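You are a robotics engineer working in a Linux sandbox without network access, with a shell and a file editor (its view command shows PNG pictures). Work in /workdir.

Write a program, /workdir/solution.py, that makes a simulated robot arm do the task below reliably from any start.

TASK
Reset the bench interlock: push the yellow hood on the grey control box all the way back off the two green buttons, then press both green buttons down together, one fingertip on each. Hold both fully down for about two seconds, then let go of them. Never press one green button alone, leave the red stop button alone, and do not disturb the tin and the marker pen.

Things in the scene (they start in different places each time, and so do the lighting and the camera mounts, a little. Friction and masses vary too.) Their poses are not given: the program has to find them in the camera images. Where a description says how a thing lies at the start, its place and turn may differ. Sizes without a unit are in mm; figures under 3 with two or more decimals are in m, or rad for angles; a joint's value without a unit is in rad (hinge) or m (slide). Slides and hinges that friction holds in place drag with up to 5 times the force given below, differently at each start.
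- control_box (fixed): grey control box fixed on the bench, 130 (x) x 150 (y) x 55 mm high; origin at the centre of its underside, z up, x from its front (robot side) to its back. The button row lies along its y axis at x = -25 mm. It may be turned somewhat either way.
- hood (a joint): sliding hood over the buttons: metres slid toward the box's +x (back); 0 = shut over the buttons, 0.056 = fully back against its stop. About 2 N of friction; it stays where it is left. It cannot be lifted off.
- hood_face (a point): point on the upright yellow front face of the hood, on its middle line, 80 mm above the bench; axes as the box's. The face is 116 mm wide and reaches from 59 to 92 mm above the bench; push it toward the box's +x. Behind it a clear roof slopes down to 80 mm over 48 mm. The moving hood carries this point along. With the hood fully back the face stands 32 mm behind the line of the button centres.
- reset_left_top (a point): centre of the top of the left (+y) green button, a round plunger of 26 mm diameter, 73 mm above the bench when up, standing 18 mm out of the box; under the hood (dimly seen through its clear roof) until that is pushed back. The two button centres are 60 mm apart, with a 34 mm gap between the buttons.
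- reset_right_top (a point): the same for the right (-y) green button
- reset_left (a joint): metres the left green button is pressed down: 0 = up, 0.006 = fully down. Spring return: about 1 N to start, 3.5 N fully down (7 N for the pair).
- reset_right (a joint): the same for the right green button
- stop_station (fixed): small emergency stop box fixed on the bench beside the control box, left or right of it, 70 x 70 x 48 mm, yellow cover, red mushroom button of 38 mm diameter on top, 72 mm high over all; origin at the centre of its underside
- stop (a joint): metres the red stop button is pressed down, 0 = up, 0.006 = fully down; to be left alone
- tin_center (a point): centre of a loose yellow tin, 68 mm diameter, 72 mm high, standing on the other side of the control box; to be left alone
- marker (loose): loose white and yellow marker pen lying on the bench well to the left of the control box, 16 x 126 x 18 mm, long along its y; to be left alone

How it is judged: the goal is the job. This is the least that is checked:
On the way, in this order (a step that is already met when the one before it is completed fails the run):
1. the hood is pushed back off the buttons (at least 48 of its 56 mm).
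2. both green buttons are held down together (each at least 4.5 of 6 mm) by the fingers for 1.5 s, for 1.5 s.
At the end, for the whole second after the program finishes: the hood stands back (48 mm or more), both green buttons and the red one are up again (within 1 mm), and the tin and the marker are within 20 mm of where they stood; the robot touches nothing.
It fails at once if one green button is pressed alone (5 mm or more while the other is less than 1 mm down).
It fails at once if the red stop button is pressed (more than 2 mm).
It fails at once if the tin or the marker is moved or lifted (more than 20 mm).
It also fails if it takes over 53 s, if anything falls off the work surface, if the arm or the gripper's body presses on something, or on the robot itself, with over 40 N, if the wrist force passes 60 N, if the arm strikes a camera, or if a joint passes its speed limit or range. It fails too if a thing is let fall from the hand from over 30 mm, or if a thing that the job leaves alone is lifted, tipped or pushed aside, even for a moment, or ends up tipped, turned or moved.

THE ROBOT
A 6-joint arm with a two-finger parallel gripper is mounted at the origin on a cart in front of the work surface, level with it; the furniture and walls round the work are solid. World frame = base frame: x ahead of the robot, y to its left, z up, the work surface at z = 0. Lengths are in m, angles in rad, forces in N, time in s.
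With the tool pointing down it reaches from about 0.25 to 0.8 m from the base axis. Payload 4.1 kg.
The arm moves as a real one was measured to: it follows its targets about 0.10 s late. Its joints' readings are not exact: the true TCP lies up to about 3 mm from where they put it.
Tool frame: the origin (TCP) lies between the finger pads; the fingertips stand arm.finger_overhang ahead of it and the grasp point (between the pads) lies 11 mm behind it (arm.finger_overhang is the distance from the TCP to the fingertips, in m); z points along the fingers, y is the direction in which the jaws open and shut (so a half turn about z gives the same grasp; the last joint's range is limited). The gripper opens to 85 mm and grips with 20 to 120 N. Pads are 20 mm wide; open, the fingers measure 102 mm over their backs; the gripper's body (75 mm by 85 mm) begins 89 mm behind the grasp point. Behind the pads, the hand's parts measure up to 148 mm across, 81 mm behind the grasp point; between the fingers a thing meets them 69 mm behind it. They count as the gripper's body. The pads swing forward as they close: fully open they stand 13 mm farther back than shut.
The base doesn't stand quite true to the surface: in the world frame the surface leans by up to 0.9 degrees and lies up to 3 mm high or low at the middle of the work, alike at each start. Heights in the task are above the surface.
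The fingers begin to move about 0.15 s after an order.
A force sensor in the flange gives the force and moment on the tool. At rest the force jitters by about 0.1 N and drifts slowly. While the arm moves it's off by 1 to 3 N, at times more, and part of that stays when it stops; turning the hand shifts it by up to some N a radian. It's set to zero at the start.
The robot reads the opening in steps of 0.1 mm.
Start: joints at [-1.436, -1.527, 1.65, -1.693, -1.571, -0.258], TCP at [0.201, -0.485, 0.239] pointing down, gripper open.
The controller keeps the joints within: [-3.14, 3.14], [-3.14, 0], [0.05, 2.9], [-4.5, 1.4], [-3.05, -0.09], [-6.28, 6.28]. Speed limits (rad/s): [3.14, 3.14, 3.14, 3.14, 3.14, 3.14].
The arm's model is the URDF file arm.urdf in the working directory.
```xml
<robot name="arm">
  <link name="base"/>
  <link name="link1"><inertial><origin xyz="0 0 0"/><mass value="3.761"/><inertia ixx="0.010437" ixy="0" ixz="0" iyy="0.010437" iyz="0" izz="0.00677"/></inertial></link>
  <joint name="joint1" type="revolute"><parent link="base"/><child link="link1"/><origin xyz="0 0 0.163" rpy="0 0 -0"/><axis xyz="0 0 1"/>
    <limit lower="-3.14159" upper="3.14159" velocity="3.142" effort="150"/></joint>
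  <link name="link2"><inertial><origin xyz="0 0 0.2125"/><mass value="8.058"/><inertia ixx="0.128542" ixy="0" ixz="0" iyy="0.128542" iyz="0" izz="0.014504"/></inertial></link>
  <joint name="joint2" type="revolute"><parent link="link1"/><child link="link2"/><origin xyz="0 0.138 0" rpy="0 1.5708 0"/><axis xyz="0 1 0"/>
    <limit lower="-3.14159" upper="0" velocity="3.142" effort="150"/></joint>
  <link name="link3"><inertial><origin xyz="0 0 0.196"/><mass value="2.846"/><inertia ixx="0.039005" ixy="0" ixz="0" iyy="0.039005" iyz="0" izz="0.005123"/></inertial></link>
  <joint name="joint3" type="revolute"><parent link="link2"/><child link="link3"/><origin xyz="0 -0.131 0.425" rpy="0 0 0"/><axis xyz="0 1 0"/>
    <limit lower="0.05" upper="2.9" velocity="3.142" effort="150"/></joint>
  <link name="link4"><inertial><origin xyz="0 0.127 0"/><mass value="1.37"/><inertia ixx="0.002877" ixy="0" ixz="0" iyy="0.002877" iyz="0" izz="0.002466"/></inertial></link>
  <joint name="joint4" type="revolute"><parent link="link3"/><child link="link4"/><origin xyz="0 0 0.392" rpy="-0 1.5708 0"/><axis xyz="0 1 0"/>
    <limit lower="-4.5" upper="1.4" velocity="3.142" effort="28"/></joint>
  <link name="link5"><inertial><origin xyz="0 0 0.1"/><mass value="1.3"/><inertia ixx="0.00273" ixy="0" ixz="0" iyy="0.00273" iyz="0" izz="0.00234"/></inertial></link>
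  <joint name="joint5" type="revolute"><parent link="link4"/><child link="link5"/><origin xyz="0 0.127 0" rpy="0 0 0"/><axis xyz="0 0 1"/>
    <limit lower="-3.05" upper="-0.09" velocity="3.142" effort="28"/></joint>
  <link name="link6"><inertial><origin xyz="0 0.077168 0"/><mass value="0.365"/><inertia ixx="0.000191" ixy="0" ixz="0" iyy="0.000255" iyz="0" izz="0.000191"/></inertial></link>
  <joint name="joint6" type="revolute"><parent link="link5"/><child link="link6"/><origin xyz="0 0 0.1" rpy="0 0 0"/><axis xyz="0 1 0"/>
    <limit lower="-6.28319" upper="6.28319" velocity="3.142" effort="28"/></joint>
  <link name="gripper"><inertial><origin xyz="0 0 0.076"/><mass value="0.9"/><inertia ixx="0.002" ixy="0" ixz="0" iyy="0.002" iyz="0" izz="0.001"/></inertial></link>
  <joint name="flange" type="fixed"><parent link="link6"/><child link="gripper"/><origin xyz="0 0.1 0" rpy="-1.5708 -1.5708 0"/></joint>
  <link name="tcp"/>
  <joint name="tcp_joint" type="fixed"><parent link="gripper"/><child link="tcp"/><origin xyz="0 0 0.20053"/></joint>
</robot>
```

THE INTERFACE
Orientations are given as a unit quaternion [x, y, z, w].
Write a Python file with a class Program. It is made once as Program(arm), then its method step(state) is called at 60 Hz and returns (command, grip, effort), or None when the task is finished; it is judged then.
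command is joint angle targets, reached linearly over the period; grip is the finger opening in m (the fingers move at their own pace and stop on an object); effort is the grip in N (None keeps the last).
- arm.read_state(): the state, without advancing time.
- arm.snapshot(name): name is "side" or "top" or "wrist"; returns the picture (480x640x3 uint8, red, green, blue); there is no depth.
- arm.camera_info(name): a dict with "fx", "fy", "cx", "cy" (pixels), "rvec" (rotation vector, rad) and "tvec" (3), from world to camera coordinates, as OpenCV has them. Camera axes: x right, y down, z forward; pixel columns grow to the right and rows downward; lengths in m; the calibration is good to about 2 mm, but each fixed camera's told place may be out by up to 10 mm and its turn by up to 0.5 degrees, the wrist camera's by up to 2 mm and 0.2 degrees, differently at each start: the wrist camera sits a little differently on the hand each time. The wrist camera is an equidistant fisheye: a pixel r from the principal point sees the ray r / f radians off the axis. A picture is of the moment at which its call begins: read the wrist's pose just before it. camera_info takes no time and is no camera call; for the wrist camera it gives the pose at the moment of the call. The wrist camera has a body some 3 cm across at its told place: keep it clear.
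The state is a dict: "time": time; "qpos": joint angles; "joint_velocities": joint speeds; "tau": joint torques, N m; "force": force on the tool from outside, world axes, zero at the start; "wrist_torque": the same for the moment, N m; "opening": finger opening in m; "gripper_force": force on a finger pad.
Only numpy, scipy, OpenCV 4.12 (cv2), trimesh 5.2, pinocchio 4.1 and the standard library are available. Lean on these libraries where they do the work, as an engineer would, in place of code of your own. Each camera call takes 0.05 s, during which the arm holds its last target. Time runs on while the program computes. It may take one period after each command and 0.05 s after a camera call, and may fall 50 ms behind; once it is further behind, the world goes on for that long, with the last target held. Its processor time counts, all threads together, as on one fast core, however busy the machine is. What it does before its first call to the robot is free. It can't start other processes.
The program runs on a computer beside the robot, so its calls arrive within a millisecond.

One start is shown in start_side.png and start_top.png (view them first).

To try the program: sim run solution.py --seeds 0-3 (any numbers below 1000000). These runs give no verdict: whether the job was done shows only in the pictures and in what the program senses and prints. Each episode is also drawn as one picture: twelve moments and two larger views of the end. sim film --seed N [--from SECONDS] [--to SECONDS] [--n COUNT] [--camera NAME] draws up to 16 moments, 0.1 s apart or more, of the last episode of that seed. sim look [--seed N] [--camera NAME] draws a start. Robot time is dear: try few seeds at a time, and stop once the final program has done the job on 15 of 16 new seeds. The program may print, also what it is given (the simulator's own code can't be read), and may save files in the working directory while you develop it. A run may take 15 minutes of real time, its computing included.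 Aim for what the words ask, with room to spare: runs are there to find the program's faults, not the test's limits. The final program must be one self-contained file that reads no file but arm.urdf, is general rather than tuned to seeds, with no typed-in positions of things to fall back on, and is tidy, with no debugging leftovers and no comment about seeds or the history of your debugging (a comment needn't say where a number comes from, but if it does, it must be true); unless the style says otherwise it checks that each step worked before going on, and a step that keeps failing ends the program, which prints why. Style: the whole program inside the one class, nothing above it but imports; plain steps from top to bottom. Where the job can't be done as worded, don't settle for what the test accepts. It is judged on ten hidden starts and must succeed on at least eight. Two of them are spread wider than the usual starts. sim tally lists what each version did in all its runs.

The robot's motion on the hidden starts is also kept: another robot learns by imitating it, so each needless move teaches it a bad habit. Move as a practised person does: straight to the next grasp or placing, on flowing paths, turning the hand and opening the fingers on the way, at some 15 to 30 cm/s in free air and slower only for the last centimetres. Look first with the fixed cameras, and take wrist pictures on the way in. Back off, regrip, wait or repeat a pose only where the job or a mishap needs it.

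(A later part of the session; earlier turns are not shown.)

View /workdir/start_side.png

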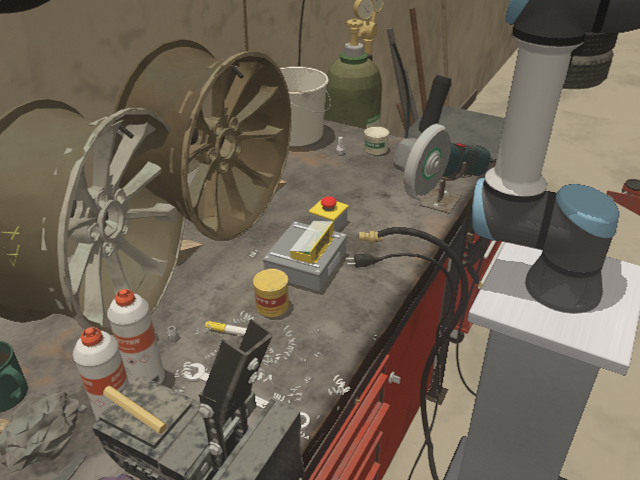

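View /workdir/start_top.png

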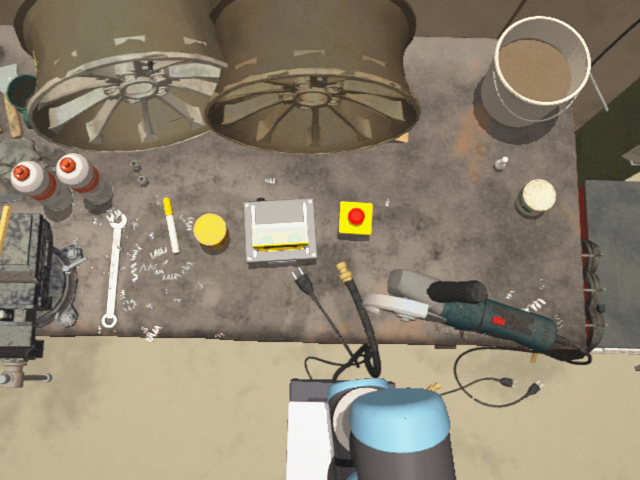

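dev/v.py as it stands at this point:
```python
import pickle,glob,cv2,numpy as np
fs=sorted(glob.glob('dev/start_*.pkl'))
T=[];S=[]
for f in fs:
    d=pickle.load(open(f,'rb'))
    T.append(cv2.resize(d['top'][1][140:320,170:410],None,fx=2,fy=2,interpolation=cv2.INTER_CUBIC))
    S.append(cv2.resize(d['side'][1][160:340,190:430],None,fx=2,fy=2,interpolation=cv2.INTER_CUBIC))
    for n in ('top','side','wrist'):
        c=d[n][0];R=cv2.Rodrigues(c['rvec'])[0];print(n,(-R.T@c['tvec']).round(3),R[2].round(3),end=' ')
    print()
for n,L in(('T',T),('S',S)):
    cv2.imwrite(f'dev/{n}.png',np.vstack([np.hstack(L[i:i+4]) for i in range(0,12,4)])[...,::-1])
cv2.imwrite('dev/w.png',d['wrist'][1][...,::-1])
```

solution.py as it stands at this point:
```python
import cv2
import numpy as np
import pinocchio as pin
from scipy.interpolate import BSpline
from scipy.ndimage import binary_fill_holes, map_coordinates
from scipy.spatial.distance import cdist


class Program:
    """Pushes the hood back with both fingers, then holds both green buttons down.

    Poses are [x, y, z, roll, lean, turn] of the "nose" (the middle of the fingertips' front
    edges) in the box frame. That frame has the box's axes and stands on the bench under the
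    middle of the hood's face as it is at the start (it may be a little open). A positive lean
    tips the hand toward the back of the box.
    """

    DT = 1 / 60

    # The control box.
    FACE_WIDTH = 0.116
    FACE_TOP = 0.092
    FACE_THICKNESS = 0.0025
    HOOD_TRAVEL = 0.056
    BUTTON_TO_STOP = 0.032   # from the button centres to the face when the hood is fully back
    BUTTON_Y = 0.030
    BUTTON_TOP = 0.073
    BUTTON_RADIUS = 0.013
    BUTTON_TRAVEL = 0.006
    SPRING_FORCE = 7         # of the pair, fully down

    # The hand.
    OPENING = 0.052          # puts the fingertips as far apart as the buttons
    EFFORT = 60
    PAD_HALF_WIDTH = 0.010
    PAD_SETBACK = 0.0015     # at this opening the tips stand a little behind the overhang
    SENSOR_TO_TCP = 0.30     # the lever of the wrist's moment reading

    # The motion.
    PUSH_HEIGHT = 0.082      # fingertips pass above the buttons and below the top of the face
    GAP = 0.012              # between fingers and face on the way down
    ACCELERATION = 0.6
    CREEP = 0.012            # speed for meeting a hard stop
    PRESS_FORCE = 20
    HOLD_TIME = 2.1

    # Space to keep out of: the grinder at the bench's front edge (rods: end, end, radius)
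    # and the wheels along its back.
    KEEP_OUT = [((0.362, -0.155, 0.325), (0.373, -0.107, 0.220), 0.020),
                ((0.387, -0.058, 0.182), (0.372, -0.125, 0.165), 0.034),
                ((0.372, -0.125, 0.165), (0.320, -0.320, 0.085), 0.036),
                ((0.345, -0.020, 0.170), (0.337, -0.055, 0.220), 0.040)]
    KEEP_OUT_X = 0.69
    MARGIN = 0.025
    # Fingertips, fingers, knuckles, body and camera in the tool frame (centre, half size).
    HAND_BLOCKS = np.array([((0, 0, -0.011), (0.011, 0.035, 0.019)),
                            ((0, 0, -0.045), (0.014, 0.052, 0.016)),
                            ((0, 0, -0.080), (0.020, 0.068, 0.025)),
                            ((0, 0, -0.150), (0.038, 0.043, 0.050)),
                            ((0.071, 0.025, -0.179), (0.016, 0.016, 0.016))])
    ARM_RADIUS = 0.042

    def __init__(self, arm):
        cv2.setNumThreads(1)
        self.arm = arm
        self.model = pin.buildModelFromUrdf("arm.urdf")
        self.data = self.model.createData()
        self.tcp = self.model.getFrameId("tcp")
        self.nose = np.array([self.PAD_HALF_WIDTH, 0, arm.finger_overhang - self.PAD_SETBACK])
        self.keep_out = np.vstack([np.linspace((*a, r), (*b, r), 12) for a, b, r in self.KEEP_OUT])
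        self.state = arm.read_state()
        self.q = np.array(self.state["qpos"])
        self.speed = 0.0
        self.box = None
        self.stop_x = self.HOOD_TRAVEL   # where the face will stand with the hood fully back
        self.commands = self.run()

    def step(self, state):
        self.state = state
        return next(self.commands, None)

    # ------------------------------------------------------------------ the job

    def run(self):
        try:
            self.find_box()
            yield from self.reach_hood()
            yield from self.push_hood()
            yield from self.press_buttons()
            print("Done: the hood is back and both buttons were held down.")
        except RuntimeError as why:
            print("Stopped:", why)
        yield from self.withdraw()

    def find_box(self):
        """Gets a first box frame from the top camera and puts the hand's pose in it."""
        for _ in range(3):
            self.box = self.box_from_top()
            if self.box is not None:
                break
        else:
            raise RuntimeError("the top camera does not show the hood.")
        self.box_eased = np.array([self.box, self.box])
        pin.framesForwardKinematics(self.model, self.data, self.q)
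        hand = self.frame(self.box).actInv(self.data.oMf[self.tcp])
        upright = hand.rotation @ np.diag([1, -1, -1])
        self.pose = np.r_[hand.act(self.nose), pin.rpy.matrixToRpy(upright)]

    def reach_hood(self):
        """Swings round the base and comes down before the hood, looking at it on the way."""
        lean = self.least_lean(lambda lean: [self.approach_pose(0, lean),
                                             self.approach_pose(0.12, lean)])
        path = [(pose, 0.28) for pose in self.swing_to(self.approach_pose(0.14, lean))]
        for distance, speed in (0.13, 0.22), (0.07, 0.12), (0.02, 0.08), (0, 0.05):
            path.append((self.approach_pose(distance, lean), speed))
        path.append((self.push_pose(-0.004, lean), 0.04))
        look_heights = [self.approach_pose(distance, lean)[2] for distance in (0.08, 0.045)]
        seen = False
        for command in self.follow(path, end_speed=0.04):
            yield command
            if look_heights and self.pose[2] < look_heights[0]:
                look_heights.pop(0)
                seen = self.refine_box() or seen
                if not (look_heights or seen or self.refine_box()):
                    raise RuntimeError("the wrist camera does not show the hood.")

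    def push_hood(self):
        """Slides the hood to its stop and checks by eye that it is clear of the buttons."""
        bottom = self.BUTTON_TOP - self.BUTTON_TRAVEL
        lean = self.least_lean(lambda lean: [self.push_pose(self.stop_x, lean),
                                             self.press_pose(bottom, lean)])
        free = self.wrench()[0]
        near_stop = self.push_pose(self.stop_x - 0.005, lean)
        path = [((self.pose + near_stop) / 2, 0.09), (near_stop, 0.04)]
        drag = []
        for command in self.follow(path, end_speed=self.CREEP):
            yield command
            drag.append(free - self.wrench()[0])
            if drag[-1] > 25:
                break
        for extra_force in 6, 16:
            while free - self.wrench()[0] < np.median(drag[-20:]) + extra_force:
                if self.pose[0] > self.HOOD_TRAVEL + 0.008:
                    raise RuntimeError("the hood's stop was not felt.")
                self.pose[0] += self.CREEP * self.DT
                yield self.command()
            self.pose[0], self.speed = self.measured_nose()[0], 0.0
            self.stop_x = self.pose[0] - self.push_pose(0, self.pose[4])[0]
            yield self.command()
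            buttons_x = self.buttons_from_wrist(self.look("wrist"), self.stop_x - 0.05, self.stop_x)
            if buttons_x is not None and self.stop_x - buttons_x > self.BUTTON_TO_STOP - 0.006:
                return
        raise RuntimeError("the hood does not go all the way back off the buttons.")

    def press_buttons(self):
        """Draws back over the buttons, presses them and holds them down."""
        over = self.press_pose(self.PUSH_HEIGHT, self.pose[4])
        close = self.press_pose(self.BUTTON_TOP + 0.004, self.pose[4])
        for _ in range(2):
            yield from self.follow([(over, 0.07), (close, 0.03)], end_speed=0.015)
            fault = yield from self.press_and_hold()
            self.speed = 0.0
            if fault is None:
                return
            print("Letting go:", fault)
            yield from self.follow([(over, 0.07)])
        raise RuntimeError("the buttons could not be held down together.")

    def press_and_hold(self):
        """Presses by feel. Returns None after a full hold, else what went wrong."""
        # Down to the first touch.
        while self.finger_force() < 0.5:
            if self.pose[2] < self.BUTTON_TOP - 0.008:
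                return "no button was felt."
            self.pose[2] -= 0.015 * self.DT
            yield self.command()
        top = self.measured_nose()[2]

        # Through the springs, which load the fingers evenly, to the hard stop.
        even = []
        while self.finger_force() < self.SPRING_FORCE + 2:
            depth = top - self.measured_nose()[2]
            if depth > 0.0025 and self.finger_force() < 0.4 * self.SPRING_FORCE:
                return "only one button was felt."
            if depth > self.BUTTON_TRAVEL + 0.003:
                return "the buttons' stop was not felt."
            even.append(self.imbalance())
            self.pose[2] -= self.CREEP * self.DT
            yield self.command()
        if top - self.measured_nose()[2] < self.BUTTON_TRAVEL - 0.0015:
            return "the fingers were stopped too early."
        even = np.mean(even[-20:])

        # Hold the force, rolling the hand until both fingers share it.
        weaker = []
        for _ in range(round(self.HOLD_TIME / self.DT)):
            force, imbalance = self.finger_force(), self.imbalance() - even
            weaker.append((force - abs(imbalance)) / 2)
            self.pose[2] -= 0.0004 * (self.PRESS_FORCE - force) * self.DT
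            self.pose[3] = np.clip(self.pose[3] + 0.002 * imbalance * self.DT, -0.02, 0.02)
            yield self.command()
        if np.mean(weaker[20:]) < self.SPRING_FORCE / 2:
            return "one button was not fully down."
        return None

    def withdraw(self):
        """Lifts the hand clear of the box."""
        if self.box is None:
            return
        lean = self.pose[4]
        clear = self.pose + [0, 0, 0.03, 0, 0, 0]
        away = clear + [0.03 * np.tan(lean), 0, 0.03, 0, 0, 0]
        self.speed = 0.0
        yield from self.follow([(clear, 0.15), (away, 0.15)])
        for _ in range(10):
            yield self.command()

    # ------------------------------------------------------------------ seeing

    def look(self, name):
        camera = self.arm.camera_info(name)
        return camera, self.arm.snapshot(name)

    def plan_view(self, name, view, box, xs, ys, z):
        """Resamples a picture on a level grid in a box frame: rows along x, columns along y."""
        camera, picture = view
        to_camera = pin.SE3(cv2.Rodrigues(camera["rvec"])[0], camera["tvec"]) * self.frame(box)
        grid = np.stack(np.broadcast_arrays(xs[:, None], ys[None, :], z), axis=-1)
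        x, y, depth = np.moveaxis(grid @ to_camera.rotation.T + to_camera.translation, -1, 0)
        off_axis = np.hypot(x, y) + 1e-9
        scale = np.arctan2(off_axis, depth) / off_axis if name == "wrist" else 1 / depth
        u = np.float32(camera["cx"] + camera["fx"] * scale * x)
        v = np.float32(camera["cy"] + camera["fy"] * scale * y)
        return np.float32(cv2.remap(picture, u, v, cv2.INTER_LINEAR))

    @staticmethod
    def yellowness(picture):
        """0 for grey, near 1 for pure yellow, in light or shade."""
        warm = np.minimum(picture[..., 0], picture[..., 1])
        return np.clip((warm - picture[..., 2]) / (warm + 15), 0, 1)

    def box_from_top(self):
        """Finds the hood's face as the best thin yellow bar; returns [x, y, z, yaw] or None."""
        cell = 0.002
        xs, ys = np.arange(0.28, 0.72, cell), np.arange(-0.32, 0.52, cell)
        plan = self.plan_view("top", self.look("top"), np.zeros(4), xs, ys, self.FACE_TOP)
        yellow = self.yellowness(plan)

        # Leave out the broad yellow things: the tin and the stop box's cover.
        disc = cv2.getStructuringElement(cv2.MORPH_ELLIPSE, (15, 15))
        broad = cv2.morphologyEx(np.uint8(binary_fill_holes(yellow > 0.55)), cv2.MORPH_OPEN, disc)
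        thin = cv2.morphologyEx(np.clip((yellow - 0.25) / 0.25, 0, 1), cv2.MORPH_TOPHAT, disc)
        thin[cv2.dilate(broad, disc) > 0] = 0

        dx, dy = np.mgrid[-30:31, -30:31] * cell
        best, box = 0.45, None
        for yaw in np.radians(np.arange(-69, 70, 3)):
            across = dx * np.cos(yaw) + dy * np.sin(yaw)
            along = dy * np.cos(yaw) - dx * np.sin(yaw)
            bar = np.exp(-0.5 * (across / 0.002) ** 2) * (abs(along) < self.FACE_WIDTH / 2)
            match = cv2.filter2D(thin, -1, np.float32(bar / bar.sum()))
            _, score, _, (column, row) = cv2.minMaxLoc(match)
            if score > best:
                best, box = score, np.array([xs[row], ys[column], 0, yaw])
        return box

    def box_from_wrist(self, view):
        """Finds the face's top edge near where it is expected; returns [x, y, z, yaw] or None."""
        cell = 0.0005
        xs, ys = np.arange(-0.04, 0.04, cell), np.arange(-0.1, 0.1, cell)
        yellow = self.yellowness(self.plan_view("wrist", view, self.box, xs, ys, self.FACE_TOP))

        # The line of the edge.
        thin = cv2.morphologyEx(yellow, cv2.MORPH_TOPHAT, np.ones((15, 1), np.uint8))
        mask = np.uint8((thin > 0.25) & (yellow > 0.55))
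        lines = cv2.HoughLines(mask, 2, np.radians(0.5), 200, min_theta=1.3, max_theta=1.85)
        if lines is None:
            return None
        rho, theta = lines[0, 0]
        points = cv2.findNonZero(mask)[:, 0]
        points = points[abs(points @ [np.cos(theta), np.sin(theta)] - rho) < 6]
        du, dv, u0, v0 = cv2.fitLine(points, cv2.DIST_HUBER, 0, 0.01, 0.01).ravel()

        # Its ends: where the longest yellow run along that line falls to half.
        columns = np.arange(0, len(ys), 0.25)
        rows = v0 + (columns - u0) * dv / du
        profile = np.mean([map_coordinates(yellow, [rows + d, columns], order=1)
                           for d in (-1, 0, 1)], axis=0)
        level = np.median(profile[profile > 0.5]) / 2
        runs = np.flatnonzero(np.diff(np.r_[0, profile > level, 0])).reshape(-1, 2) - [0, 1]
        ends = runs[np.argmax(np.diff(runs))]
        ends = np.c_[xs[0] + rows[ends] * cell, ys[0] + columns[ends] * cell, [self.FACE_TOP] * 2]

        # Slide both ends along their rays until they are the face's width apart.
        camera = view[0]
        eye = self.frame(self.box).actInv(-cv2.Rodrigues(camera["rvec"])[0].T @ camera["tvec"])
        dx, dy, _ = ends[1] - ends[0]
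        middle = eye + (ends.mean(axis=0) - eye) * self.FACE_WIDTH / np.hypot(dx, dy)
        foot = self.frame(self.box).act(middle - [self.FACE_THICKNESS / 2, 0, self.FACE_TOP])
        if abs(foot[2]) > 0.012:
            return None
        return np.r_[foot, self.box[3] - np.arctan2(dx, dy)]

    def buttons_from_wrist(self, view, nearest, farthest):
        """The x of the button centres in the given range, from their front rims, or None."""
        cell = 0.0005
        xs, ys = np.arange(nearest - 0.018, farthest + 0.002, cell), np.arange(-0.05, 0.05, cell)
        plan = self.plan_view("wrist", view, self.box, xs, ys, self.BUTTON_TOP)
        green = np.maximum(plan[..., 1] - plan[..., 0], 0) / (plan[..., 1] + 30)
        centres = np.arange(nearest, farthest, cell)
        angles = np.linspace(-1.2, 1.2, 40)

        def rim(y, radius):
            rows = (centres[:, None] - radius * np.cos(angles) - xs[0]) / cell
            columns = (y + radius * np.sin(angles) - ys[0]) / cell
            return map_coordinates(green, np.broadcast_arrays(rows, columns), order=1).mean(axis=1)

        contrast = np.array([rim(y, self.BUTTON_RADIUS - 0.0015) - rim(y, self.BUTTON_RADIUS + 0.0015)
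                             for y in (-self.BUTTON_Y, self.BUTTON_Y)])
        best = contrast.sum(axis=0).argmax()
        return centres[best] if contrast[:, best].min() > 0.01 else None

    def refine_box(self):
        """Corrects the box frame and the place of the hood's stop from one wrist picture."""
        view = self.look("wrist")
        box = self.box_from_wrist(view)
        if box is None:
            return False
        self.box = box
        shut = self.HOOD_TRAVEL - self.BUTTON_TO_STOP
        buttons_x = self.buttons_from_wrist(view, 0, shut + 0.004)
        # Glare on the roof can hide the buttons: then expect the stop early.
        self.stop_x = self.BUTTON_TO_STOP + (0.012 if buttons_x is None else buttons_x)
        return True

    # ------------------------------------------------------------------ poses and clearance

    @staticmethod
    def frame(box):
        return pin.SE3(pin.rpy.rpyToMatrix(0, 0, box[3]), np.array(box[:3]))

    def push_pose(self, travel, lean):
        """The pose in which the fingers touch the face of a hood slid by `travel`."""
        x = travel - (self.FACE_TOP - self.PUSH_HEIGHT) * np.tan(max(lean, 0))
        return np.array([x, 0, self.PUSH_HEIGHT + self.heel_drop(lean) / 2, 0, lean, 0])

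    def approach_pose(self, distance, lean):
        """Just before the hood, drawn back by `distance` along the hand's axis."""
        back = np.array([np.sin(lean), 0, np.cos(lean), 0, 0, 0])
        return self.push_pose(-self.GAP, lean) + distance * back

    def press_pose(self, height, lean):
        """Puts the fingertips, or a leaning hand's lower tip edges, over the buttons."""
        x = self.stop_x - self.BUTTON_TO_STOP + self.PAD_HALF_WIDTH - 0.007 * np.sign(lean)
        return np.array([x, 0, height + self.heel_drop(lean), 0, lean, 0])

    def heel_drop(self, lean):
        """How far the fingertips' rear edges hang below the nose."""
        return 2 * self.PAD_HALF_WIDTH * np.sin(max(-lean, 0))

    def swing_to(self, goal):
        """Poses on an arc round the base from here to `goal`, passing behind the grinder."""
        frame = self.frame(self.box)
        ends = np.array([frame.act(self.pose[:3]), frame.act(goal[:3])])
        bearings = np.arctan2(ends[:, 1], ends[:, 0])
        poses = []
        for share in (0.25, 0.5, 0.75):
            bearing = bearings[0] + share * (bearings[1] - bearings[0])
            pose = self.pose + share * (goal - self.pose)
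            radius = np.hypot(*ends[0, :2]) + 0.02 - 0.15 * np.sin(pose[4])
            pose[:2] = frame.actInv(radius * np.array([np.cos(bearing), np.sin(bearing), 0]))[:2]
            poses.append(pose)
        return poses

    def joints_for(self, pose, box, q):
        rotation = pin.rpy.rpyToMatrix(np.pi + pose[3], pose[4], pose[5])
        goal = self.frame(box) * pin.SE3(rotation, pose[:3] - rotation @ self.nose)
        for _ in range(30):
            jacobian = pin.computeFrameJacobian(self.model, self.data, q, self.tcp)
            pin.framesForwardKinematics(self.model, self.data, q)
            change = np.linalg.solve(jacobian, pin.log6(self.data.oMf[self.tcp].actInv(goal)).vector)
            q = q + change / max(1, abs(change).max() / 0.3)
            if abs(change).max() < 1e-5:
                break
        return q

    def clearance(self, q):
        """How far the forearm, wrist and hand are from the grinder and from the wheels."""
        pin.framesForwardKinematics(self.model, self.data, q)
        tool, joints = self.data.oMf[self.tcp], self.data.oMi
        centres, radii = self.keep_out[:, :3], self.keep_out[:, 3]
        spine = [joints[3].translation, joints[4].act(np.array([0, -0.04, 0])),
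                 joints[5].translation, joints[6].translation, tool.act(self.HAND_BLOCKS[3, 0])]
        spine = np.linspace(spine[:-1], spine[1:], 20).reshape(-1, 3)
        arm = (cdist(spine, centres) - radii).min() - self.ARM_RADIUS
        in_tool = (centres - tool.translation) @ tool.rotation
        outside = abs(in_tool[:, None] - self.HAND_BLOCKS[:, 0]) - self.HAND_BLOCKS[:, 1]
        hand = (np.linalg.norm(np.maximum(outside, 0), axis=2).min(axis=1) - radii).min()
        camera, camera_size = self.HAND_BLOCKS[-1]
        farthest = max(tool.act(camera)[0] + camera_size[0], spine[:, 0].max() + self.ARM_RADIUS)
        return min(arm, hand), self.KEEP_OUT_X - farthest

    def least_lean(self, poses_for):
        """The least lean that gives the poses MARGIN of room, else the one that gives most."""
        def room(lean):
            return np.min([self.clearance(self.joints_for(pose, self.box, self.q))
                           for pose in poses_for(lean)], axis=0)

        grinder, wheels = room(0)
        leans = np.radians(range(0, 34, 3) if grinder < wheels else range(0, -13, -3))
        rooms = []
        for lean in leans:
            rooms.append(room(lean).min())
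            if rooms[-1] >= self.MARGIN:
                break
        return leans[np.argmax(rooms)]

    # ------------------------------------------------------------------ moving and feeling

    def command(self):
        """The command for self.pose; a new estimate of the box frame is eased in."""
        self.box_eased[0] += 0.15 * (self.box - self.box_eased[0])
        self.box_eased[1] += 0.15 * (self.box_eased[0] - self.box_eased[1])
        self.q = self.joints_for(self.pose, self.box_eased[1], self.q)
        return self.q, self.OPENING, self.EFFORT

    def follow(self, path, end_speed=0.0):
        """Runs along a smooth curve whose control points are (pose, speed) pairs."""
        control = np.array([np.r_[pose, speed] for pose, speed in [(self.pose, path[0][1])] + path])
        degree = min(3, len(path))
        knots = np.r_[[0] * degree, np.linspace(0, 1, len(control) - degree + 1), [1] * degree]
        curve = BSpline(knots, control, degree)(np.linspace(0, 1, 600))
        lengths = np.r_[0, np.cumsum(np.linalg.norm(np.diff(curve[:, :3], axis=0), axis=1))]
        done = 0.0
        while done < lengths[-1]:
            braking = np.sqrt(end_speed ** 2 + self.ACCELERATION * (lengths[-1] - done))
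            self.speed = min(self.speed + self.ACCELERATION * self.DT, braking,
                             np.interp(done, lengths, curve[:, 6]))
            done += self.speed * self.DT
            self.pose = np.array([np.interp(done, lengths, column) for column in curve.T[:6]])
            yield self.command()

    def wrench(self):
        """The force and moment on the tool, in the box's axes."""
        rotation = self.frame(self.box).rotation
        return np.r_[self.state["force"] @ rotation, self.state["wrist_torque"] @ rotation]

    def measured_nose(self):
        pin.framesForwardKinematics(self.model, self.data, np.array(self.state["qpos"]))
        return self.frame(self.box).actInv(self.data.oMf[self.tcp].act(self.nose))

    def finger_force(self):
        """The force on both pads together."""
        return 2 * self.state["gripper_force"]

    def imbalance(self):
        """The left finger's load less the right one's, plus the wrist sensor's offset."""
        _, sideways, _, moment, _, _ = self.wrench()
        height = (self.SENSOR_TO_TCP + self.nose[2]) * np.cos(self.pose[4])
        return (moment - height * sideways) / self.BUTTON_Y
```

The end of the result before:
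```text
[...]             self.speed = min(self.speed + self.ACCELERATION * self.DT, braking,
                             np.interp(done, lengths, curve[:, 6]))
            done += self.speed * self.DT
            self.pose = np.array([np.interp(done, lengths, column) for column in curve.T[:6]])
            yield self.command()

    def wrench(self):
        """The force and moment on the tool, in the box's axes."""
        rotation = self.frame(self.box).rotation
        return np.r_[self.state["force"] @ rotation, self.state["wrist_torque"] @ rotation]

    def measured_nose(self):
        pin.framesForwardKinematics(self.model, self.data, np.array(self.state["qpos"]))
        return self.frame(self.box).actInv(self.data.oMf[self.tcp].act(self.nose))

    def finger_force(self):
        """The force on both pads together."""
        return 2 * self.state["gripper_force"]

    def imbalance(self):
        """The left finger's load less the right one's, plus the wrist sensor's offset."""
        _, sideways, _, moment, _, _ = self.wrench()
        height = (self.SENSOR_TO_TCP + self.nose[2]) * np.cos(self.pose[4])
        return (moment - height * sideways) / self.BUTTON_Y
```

```bash
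cd /workdir; python3 - <<'E'
s=open('solution.py').read()
def rep(a,b):
    global s
    assert a in s,a
    s=s.replace(a,b)
rep('''self.BUTTON_TO_STOP - 0.006:
                return
''','''self.BUTTON_TO_STOP - 0.006:
                print(f"The hood is at its stop, {1000 * (self.stop_x - buttons_x):.1f} mm "
                      "behind the button centres.")
                return
''')
rep('''        if np.mean(weaker[20:]) < self.SPRING_FORCE / 2:
            return "one button was not fully down."
''','''        weaker, depth = np.mean(weaker[20:]), top - self.measured_nose()[2]
        if weaker < self.SPRING_FORCE / 2:
            return "one button was not fully down."
        print(f"Held both buttons {1000 * depth:.1f} mm down for {self.HOLD_TIME} s, "
              f"with {weaker:.1f} N on the lighter finger.")
''')
rep('''            print("Done: the hood is back and both buttons were held down.")
''','')
rep('''        contrast = np.array([rim(y, self.BUTTON_RADIUS - 0.0015) - rim(y, self.BUTTON_RADIUS + 0.0015)
                             for y in (-self.BUTTON_Y, self.BUTTON_Y)])
''','''        inner, outer = self.BUTTON_RADIUS - 0.0015, self.BUTTON_RADIUS + 0.0015
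        contrast = np.array([rim(y, inner) - rim(y, outer) for y in (-self.BUTTON_Y, self.BUTTON_Y)])
''')
rep('''            change = np.linalg.solve(jacobian, pin.log6(self.data.oMf[self.tcp].actInv(goal)).vector)
''','''            error = pin.log6(self.data.oMf[self.tcp].actInv(goal)).vector
            change = np.linalg.solve(jacobian, error)
''')
open('solution.py','w').write(s)
E
sim run solution.py --seeds 500-507
```

```text
seed 500: ran (11.44 s, 0.09 s of it while the program computed)
  peaks (forces smoothed over 0.04 s; joint_speed as a share of its limit): {'wrist_N': 26.85, 'joint_speed': 0.17}
  printed:
    The hood is at its stop, 30.5 mm behind the button centres.
    Held both buttons 6.2 mm down for 2.1 s, with 9.4 N on the lighter finger.
seed 501: ran (11.37 s, 0.12 s of it while the program computed)
  peaks (forces smoothed over 0.04 s; joint_speed as a share of its limit): {'wrist_N': 29.35, 'joint_speed': 0.17}
  printed:
    The hood is at its stop, 31.0 mm behind the button centres.
    Held both buttons 6.4 mm down for 2.1 s, with 9.2 N on the lighter finger.
seed 502: ran (11.27 s, 0.12 s of it while the program computed)
  peaks (forces smoothed over 0.04 s; joint_speed as a share of its limit): {'wrist_N': 26.24, 'joint_speed': 0.17}
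  printed:
    The hood is at its stop, 30.5 mm behind the button centres.
    Held both buttons 6.3 mm down for 2.1 s, with 9.4 N on the lighter finger.
seed 503: ran (10.9 s, 0.12 s of it while the program computed)
  peaks (forces smoothed over 0.04 s; joint_speed as a share of its limit): {'wrist_N': 23.34, 'joint_speed': 0.17}
  printed:
    The hood is at its stop, 31.5 mm behind the button centres.
    Held both buttons 6.7 mm down for 2.1 s, with 9.4 N on the lighter finger.
seed 504: ran (11.04 s, 0.07 s of it while the program computed)
  peaks (forces smoothed over 0.04 s; joint_speed as a share of its limit): {'wrist_N': 23.01, 'joint_speed': 0.2}
  printed:
    The hood is at its stop, 32.5 mm behind the button centres.
    Held both buttons 6.7 mm down for 2.1 s, with 9.1 N on the lighter finger.
seed 505: ran (11.73 s, 0.12 s of it while the program computed)
  peaks (forces smoothed over 0.04 s; joint_speed as a share of its limit): {'wrist_N': 27.61, 'joint_speed': 0.17}
  printed:
    The hood is at its stop, 31.5 mm behind the button centres.
    Held both buttons 6.4 mm down for 2.1 s, with 9.3 N on the lighter finger.
seed 506: ran (11.4 s, 0.12 s of it while the program computed)
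  peaks (forces smoothed over 0.04 s; joint_speed as a share of its limit): {'wrist_N': 30.6, 'joint_speed': 0.17}
  printed:
    The hood is at its stop, 31.5 mm behind the button centres.
    Held both buttons 6.2 mm down for 2.1 s, with 9.3 N on the lighter finger.
seed 507: ran (10.85 s, 0.12 s of it while the program computed)
  peaks (forces smoothed over 0.04 s; joint_speed as a share of its limit): {'wrist_N': 23.45, 'joint_speed': 0.18}
  printed:
    The hood is at its stop, 32.5 mm behind the button centres.
    Held both buttons 6.6 mm down for 2.1 s, with 9.2 N on the lighter finger.
seed 500 drawn, picture: /workdir/pics/film_29_500.png
seed 501 drawn, picture: /workdir/pics/film_29_501.png
seed 502 drawn, picture: /workdir/pics/film_29_502.png
seed 503 drawn, picture: /workdir/pics/film_29_503.png
seed 504 drawn, picture: /workdir/pics/film_29_504.png
seed 505 drawn, picture: /workdir/pics/film_29_505.png
seed 506 drawn, picture: /workdir/pics/film_29_506.png
seed 507 drawn, picture: /workdir/pics/film_29_507.png
8 run
```

```bash
cd /workdir; sim run solution.py --seeds 508-515 | grep -v drawn; python3 - <<'E'
import cv2,glob,numpy as np
for n,r in(('a',range(500,508)),('b',range(508,516))):
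    L=[]
    for s in r:
        im=cv2.imread(glob.glob(f'pics/film_*_{s}.png')[0])
        L.append(cv2.putText(np.hstack([np.vstack([im[:225,:300],im[450:675,900:]]),im[675:1125,:600]]),str(s),(310,440),0,1,(0,255,255),2))
    cv2.imwrite(f'dev/{n}.png',np.vstack([np.hstack(L[i:i+2]) for i in range(0,8,2)]))
E
sim film --seed 504 --from 2.5 --to 10.5 --n 16 --camera wrist
```

View /workdir/dev/a.png

View /workdir/dev/b.png

```text
seed 508: ran (11.51 s, 0.09 s of it while the program computed)
  peaks (forces smoothed over 0.04 s; joint_speed as a share of its limit): {'wrist_N': 28.8, 'joint_speed': 0.17}
  printed:
    The hood is at its stop, 33.5 mm behind the button centres.
    Held both buttons 6.2 mm down for 2.1 s, with 9.3 N on the lighter finger.
seed 509: ran (11.32 s, 0.12 s of it while the program computed)
  peaks (forces smoothed over 0.04 s; joint_speed as a share of its limit): {'wrist_N': 28.12, 'joint_speed': 0.17}
  printed:
    The hood is at its stop, 32.5 mm behind the button centres.
    Held both buttons 6.4 mm down for 2.1 s, with 9.4 N on the lighter finger.
seed 510: ran (10.75 s, 0.05 s of it while the program computed)
  peaks (forces smoothed over 0.04 s; joint_speed as a share of its limit): {'wrist_N': 23.42, 'joint_speed': 0.17}
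  printed:
    The hood is at its stop, 32.0 mm behind the button centres.
    Held both buttons 6.5 mm down for 2.1 s, with 9.3 N on the lighter finger.
seed 511: ran (5.25 s)
  peaks (forces smoothed over 0.04 s; joint_speed as a share of its limit): {'wrist_N': 1.6, 'joint_speed': 0.18}
  printed:
    Stopped: the wrist camera does not show the hood.
seed 512: ran (11.32 s, 0.08 s of it while the program computed)
  peaks (forces smoothed over 0.04 s; joint_speed as a share of its limit): {'wrist_N': 30.34, 'joint_speed': 0.17}
  printed:
    The hood is at its stop, 31.5 mm behind the button centres.
    Held both buttons 6.3 mm down for 2.1 s, with 9.3 N on the lighter finger.
seed 513: ran (11.45 s, 0.05 s of it while the program computed)
  peaks (forces smoothed over 0.04 s; joint_speed as a share of its limit): {'wrist_N': 28.32, 'joint_speed': 0.17}
  printed:
    The hood is at its stop, 31.5 mm behind the button centres.
    Held both buttons 6.4 mm down for 2.1 s, with 9.4 N on the lighter finger.
seed 514: ran (11.32 s, 0.07 s of it while the program computed)
  peaks (forces smoothed over 0.04 s; joint_speed as a share of its limit): {'wrist_N': 29.96, 'joint_speed': 0.17}
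  printed:
    The hood is at its stop, 30.5 mm behind the button centres.
    Held both buttons 6.1 mm down for 2.1 s, with 9.4 N on the lighter finger.
seed 515: ran (10.33 s, 0.1 s of it while the program computed)
  peaks (forces smoothed over 0.04 s; joint_speed as a share of its limit): {'wrist_N': 22.69, 'joint_speed': 0.2}
  printed:
    The hood is at its stop, 29.5 mm behind the button centres.
    Held both buttons 6.7 mm down for 2.1 s, with 8.8 N on the lighter finger.
8 run
picture: /workdir/pics/part_0_504.png
```

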